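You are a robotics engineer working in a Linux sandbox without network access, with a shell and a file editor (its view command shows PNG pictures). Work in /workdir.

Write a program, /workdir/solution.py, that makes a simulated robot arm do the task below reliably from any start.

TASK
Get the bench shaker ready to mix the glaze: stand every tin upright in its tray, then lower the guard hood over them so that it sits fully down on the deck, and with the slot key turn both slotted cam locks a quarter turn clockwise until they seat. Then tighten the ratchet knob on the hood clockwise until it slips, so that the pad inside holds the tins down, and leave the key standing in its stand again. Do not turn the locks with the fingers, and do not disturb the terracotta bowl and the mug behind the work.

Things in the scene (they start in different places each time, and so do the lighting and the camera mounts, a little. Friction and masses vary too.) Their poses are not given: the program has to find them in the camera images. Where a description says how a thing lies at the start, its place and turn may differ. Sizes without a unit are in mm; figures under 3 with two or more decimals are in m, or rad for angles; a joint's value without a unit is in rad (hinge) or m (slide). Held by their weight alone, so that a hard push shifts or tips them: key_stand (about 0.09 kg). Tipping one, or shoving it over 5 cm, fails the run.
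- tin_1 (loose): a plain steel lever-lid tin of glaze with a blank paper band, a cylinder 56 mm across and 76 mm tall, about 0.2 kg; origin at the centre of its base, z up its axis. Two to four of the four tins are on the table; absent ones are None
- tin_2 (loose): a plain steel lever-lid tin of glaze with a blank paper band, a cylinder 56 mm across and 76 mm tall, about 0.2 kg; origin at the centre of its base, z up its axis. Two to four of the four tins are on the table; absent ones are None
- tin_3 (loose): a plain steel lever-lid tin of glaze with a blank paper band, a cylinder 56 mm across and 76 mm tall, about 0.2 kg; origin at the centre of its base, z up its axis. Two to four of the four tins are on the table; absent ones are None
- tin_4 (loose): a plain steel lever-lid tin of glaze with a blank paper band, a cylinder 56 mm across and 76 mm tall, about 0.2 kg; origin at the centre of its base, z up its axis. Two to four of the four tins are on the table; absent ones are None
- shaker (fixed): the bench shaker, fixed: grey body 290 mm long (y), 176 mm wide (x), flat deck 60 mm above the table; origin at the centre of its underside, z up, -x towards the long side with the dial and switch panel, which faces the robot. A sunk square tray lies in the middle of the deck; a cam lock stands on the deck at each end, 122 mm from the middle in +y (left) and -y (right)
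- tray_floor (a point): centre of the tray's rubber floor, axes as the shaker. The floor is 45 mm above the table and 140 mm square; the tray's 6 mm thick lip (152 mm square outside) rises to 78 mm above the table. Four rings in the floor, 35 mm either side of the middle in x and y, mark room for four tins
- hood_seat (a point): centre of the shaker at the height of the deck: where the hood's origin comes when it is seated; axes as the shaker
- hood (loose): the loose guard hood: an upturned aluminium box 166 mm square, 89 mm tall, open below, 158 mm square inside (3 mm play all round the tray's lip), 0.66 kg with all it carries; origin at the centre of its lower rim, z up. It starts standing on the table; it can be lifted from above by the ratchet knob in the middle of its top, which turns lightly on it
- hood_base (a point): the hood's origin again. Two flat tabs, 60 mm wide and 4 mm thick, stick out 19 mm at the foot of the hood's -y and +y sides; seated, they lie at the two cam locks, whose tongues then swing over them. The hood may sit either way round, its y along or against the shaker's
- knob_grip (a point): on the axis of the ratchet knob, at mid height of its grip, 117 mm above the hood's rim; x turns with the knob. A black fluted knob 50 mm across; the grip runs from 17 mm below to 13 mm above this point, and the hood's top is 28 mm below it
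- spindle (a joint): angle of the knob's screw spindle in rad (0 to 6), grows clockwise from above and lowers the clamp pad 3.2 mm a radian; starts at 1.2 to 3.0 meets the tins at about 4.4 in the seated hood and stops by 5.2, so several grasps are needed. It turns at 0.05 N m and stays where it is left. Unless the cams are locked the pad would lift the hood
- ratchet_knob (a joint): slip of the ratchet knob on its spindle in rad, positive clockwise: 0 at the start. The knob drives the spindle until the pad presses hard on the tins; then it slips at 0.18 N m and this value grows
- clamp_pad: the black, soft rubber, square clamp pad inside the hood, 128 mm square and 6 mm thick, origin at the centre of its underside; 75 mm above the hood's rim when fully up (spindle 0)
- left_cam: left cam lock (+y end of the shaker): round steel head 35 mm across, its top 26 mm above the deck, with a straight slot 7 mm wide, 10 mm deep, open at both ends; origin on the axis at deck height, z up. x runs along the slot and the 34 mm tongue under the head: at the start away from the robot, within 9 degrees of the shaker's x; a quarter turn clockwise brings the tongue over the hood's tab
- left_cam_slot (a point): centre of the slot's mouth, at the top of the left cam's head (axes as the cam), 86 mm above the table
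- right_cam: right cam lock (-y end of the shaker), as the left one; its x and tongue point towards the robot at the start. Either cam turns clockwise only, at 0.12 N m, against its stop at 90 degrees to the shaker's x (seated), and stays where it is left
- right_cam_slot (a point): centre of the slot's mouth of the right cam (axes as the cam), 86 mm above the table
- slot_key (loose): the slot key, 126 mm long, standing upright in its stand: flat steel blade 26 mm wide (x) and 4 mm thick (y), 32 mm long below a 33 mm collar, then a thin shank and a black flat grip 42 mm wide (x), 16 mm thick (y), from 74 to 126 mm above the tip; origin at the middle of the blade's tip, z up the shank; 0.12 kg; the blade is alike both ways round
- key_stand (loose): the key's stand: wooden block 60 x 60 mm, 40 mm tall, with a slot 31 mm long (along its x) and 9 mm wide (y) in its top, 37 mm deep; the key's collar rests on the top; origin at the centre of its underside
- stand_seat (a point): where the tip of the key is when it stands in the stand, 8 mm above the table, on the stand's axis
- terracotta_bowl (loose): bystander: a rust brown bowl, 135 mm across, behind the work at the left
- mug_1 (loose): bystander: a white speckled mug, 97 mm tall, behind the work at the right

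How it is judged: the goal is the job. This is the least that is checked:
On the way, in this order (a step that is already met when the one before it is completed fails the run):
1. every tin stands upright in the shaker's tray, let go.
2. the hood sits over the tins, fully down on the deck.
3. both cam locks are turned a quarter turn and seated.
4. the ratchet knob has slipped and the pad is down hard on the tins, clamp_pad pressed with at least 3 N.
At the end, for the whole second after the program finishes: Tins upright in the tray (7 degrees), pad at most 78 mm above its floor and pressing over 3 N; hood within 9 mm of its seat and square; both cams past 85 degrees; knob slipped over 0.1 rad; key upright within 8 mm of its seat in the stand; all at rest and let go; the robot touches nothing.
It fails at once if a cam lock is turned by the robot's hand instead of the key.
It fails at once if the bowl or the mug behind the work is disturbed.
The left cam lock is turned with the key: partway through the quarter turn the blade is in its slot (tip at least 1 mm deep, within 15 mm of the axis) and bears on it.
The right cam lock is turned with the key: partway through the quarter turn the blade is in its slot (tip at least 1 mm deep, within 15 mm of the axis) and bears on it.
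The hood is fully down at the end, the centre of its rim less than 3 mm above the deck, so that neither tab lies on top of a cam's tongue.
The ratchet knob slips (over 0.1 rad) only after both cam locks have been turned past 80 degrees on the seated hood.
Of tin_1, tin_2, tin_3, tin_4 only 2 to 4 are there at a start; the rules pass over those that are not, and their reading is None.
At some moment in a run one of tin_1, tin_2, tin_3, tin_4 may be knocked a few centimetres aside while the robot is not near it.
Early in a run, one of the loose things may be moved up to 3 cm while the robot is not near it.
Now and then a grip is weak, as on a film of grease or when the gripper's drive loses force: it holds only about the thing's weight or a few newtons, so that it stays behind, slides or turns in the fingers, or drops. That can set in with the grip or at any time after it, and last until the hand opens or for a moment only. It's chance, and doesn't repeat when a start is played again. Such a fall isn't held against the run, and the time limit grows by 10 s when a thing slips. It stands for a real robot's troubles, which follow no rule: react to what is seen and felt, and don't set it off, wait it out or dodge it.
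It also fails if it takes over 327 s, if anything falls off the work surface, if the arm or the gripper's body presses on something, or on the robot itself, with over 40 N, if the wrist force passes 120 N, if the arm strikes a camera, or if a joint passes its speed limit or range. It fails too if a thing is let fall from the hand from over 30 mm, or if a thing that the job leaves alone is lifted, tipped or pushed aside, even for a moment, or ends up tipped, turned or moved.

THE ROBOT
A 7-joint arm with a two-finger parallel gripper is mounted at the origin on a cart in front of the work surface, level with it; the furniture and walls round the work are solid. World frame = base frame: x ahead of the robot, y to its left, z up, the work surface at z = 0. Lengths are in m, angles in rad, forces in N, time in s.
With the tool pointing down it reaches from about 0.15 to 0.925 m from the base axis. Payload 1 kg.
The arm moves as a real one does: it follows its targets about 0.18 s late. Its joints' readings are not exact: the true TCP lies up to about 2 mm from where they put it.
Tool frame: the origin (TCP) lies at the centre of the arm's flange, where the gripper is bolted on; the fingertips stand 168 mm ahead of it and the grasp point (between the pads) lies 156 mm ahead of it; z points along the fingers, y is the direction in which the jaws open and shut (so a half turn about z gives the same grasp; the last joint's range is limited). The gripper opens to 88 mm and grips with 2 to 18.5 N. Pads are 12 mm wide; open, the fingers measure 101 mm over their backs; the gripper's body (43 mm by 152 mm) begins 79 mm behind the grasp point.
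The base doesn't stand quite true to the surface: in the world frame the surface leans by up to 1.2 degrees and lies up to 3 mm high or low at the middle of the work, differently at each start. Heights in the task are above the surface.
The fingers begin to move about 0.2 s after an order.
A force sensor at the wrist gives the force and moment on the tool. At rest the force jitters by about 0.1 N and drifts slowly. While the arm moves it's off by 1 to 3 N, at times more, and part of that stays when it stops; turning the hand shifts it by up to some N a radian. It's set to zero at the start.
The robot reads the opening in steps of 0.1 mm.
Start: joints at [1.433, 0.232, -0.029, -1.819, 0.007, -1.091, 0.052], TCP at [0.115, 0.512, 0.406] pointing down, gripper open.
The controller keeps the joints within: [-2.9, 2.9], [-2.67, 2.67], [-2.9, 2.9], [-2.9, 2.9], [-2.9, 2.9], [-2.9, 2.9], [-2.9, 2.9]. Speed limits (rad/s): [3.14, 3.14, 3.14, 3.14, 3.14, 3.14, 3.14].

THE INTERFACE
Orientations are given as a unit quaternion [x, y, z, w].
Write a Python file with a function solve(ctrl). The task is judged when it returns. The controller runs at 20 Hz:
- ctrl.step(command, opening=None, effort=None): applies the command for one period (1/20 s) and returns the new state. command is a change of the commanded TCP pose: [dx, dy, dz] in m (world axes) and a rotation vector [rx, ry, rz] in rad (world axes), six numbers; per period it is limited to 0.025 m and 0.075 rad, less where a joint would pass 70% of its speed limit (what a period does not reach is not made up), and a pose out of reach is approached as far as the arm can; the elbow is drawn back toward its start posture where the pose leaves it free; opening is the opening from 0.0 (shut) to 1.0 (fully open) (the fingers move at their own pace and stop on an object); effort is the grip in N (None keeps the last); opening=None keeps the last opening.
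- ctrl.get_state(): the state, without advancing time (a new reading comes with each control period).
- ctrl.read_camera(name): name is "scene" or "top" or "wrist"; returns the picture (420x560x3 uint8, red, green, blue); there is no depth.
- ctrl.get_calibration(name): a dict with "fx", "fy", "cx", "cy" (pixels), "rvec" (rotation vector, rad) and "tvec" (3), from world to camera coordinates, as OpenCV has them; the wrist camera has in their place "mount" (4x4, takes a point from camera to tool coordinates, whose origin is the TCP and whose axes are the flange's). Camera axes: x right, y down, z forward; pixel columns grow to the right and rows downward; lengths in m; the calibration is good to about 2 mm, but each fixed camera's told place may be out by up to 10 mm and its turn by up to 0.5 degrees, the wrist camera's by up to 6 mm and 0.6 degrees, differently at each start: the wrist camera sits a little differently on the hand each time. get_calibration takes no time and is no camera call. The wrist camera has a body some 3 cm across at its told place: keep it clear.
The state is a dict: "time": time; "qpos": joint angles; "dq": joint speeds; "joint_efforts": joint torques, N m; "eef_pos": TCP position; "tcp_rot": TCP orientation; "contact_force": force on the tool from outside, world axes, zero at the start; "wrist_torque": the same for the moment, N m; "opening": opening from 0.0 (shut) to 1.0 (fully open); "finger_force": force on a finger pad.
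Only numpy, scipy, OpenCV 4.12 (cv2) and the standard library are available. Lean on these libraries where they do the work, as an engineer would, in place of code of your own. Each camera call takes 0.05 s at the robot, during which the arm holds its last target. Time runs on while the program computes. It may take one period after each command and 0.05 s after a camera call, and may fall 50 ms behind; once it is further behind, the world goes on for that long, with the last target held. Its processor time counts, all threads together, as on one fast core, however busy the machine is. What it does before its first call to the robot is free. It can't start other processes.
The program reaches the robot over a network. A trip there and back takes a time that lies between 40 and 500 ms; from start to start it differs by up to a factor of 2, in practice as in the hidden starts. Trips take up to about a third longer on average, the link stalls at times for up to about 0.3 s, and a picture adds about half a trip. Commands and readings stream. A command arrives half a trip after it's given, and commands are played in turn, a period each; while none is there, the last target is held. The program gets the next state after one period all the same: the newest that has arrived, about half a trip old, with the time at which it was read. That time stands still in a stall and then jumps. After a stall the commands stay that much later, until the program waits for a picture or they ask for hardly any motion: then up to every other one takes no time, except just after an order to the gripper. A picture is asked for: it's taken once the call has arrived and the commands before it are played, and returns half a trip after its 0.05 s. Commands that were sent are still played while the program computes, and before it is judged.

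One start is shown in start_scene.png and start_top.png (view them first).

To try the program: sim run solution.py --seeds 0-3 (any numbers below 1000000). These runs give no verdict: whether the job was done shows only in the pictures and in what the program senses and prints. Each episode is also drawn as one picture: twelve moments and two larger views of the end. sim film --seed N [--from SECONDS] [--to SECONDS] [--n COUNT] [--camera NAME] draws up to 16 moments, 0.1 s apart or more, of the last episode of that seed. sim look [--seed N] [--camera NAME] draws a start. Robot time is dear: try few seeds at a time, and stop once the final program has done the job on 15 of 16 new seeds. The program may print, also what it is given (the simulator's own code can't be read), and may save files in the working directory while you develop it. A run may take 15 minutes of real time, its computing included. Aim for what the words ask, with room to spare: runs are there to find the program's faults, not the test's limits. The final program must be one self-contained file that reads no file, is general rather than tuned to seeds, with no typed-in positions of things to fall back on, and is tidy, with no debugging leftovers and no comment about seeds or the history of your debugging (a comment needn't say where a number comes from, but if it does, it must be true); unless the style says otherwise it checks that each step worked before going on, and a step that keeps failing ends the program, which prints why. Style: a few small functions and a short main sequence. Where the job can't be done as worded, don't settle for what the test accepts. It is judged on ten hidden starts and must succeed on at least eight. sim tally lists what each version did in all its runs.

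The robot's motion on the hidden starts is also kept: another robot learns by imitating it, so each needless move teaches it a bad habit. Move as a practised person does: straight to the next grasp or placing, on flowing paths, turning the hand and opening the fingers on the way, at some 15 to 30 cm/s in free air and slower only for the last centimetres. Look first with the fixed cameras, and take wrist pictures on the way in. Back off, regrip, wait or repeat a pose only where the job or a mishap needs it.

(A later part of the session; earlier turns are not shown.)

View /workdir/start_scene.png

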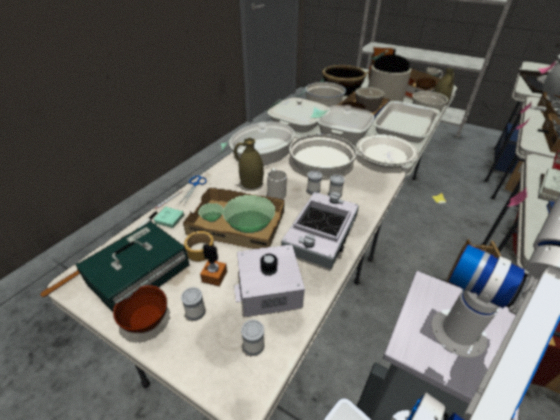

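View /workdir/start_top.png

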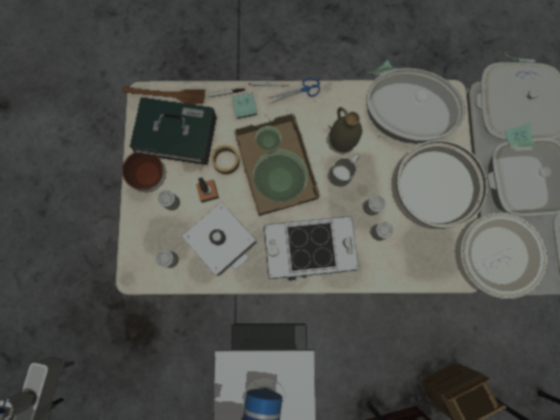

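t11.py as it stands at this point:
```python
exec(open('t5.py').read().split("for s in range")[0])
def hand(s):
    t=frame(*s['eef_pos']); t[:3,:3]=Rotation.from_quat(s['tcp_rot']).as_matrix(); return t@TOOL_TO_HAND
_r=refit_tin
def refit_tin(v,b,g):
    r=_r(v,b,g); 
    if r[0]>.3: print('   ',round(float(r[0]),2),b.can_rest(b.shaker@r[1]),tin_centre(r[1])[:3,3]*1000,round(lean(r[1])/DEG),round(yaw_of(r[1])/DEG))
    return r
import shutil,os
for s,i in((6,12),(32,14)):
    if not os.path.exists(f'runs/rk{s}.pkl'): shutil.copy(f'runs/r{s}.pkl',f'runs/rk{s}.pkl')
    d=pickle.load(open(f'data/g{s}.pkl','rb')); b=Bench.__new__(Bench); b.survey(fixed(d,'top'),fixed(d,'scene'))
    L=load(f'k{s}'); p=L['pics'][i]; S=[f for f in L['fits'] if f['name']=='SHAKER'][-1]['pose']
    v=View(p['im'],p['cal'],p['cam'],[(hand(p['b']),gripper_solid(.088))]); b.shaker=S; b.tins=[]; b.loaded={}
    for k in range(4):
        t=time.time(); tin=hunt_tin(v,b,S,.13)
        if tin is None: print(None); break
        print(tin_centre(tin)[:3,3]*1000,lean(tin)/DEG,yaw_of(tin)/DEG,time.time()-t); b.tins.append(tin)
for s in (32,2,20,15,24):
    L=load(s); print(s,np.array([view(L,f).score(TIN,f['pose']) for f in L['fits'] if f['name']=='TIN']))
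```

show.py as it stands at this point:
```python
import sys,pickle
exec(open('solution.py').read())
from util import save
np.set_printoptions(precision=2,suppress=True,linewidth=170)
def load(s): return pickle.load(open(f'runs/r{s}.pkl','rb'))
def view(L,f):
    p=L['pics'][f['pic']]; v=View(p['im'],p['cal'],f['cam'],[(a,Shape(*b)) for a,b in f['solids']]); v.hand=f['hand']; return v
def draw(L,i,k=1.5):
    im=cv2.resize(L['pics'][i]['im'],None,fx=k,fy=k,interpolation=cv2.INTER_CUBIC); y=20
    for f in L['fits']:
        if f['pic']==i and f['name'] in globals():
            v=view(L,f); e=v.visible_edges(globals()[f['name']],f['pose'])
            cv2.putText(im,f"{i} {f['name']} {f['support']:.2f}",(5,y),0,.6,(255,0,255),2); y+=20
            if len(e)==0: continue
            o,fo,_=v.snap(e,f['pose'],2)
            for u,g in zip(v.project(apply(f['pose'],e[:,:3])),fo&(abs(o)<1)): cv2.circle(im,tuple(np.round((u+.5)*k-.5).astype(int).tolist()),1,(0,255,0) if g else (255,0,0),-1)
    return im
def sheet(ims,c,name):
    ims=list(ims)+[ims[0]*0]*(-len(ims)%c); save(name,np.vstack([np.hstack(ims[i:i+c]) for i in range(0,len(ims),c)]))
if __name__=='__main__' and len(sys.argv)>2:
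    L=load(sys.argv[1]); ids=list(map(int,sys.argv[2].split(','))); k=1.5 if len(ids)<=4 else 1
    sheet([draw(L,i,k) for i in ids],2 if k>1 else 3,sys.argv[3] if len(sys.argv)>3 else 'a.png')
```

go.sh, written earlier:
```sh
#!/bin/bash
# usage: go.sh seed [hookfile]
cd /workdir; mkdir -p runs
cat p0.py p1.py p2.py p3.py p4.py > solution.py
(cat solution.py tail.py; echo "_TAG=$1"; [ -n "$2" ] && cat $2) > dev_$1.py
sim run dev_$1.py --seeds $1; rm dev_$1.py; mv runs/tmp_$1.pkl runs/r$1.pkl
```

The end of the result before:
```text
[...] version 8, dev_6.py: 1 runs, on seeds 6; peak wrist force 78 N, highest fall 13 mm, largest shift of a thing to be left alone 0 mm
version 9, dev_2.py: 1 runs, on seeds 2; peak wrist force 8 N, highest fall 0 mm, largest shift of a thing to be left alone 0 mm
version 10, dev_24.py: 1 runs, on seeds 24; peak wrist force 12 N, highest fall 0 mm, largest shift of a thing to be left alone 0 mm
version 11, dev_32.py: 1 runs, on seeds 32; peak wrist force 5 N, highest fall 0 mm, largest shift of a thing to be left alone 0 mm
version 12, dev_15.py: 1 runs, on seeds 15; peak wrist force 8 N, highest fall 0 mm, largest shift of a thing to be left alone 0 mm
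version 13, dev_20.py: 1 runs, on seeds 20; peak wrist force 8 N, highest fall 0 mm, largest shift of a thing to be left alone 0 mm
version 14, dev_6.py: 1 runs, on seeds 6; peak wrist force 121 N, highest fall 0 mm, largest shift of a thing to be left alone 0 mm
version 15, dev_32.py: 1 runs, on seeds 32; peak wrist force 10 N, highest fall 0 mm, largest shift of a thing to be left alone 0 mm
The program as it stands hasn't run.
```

```bash
cd /workdir && cat go.sh && python3 t11.py && python3 show.py k6 12 a.png && cat runs/log6.txt runs/log32.txt
```

View /workdir/a.png

```text
#!/bin/bash
# usage: go.sh seed [hookfile]
cd /workdir; mkdir -p runs

(cat solution.py tail.py; echo "_TAG=$1"; [ -n "$2" ] && cat $2) > dev_$1.py
sim run dev_$1.py --seeds $1; rm dev_$1.py; mv runs/tmp_$1.pkl runs/r$1.pkl
    0.53 False [-17.57 -37.85  51.59] 0 0
    0.41 False [128.51 -22.93  57.16] 10 -14
    0.43 False [131.01 -23.64  82.44] 0 0
    0.54 False [-17.45 -37.91 132.71] 0 0
    0.53 False [-18.81  21.95  98.58] 25 -40
    0.67 True [ 43.79 -37.84  87.59] 53 -64
    0.66 True [-35.82 -43.1   87.12] 54 -157
    0.67 True [-35.82 -43.09  87.17] 54 -157
    0.51 True [-1.95 26.77 72.92] 90 -169
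    0.34 True [-23.4  -39.63  87.73] 90 18
    0.41 False [-26.25  12.19 120.23] 76 90
[ 43.79 -37.84  87.59] 53.49549787104453 -63.920451970576735 2.127675771713257
    0.36 False [-23.28 -36.32  59.33] 14 5
    0.42 False [130.88 -23.42  58.21] 18 -13
    0.41 False [127.92 -22.96  58.61] 10 -14
    0.49 True [-18.76 -33.23 132.64] 0 0
    0.46 False [  1.28  29.35 105.94] 20 -156
    0.43 True [-27.92  32.29 101.08] 30 -48
    0.65 True [-35.74 -43.05  87.51] 54 -157
    0.65 True [-35.72 -43.03  87.57] 54 -157
    0.57 False [-1.87 26.6  73.04] 90 -170
    0.3 False [-10.48  22.74  87.88] 90 -84
    0.41 True [-26.25  12.19 120.23] 76 90
[-35.72 -43.03  87.57] 53.98974104098861 -157.06041639058586 2.3432376384735107
    0.53 False [39.41 39.19 28.39] 13 -133
    0.42 False [130.88 -23.42  58.21] 18 -13
    0.41 False [127.92 -22.96  58.61] 10 -14
    0.45 False [134.45 -24.01 100.41] 0 0
    0.46 False [  1.28  29.35 105.94] 20 -156
    0.43 True [-27.92  32.29 101.08] 30 -48
    0.41 True [-7.13 31.75 91.48] 43 -147
    0.45 False [-8.28 32.   79.23] 53 -159
    0.67 False [-1.85 26.57 73.05] 90 -170
None
    0.72 False [ 36.78 -37.13  44.8 ] 0 0
    0.88 True [ 34.53 -33.04  82.33] 0 0
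    0.89 True [ 26.78 -33.71  83.27] 0 0
    0.77 False [ 34.57 -32.76 112.38] 11 -89
    0.85 True [ 30.24 -29.71  90.01] 13 -46
    0.6 True [ 39.46 -20.74  89.67] 28 -107
    0.6 True [ 39.1  -16.11  97.5 ] 42 -101
    0.37 True [-23.85  34.29  78.48] 73 -167
    0.52 False [ 33.97 -32.94  28.35] 90 -90
    0.49 True [ 41.78 -31.38  88.27] 90 -90
    0.49 True [ 41.77 -31.38  88.28] 90 -90
    0.41 False [ 29.27 -37.11 117.14] 90 0
[ 26.78 -33.71  83.27] 0.0 0.0 2.260404348373413
    0.65 False [-10.91  45.39  55.76] 0 0
    0.77 True [-8.63 40.3  79.76] 0 0
    0.76 True [-8.54 39.64 81.64] 0 0
    0.77 False [ 26.88 -43.1  116.88] 0 0
    0.74 False [-45.57 -34.01  78.23] 14 1
    0.71 False [-18.17  50.12  86.3 ] 27 -49
    0.48 False [-27.03  56.64  90.71] 43 -40
    0.53 True [-23.34  25.47  92.9 ] 69 180
    0.44 False [-63.75 -30.72  27.88] 90 -82
    0.57 True [ 42.57 -31.81  73.26] 89 -90
    0.58 True [ 41.81 -31.37  88.24] 90 -90
    0.44 False [ 29.26 -32.16 117.34] 90 0
[-8.63 40.3  79.76] 0.0 0.0 2.1460208892822266
    0.78 False [ 30.83 -40.45  45.11] 11 29
    0.69 True [-30.29 -35.25  83.09] 0 0
    0.69 True [-29.34 -37.86  84.3 ] 0 0
    0.77 False [ 26.88 -43.1  116.88] 0 0
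    0.74 False [-45.57 -34.01  78.23] 14 1
    0.49 False [-52.07 -37.58  80.32] 31 18
    0.46 False [-52.14 -20.41  80.46] 42 -36
    0.68 False [-25.21  27.59  88.01] 69 -180
    0.44 False [-63.75 -30.72  27.88] 90 -82
    0.57 True [ 42.57 -31.81  73.26] 89 -90
    0.47 True [-41.35 -31.78  73.48] 89 -90
    0.45 False [ 29.35 -40.88 117.08] 90 0
[-30.29 -35.25  83.09] 0.0 0.0 2.4349606037139893
    0.78 False [ 30.83 -40.45  45.11] 11 29
    0.8 False [ 34.14 -43.99  83.2 ] 0 0
    0.76 False [ 29.74 -39.77  96.  ] 13 27
    0.77 False [ 26.88 -43.1  116.88] 0 0
    0.56 True [42.97 33.41 96.87] 22 -97
    0.4 False [98.37 22.58 71.89] 36 -95
    0.73 False [ 17.8  -39.42  84.01] 41 9
    0.63 False [-26.97  33.95  83.41] 69 -180
    0.54 False [34.08 42.69 28.1 ] 90 1
    0.57 True [ 42.57 -31.81  73.26] 89 -90
    0.58 True [ 41.79 -31.36  88.24] 90 -90
    0.44 False [ 29.26 -37.   117.14] 90 0
[ 41.79 -31.36  88.24] 89.52914567694069 -90.05186031968411 2.4008045196533203
32 [0.76 0.8  0.76 0.76 0.79 0.81 0.75 0.79 0.8  0.86 0.84 0.71 0.29 0.81 0.72 0.77 0.76 0.58 0.57 0.49 0.4  0.82 0.83 0.89 0.68 0.78]
2 [0.66 0.54 0.74 0.66 0.74 0.65 0.67 0.71 0.66 0.52]
20 [0.66 0.78 0.76 0.73 0.76 0.72 0.75 0.69 0.78]
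15 [0.72 0.74 0.64 0.67 0.74 0.73]
24 [0.69 0.53 0.7  0.7  0.8  0.77 0.79 0.73 0.73 0.77 0.73 0.77 0.75]
seed 6: stopped at 43.73 s: the force at the wrist passed 120 N (43.73 s, 3.8 s of it while the program computed)
  peaks (forces smoothed over 0.04 s; joint_speed as a share of its limit): {'wrist_N': 121.06, 'joint_speed': 0.48}
  printed:
    [ 35.4|14] hunt_tin [-33.0, 32.0, 37.0, 0, 0]
    [ 35.4|14] load_and_cover: a tin in the tray seems to have been knocked
    [ 41.7|16] hunt_tin [-38.0, 32.0, 35.0, 0, 0]
    [ 41.7|16] handle_tin: the fingers met something on the way to the tin
seed 6 drawn, picture: /workdir/pics/film_54_6.png
1 run
mv: cannot stat 'runs/tmp_6.pkl': No such file or directory
seed 32: ran (80.65 s, 2.1 s of it while the program computed)
  peaks (forces smoothed over 0.04 s; joint_speed as a share of its limit): {'wrist_N': 9.73, 'joint_speed': 0.54}
  printed:
    [ 33.0|14] hunt_tin [-8.0, 40.0, 80.0, 0, 0]
    [ 33.0|14] load_and_cover: a tin in the tray seems to have been knocked
    [ 57.6|23] turn: start -1.0 bite -8.2 -11.0 end -99.6 tq run/max 0.12 0.36 dFz 3.5
    [ 64.7|24] turn: start -0.5 bite -7.6 -10.4 end -99.5 tq run/max 0.13 0.3 dFz 4.6
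    weak: [] 0 cams {'left': (-1.0, 88.1, 57.9), 'right': (-0.5, 192.8, 146.7)}
seed 32 drawn, picture: /workdir/pics/film_55_32.png
1 run
```

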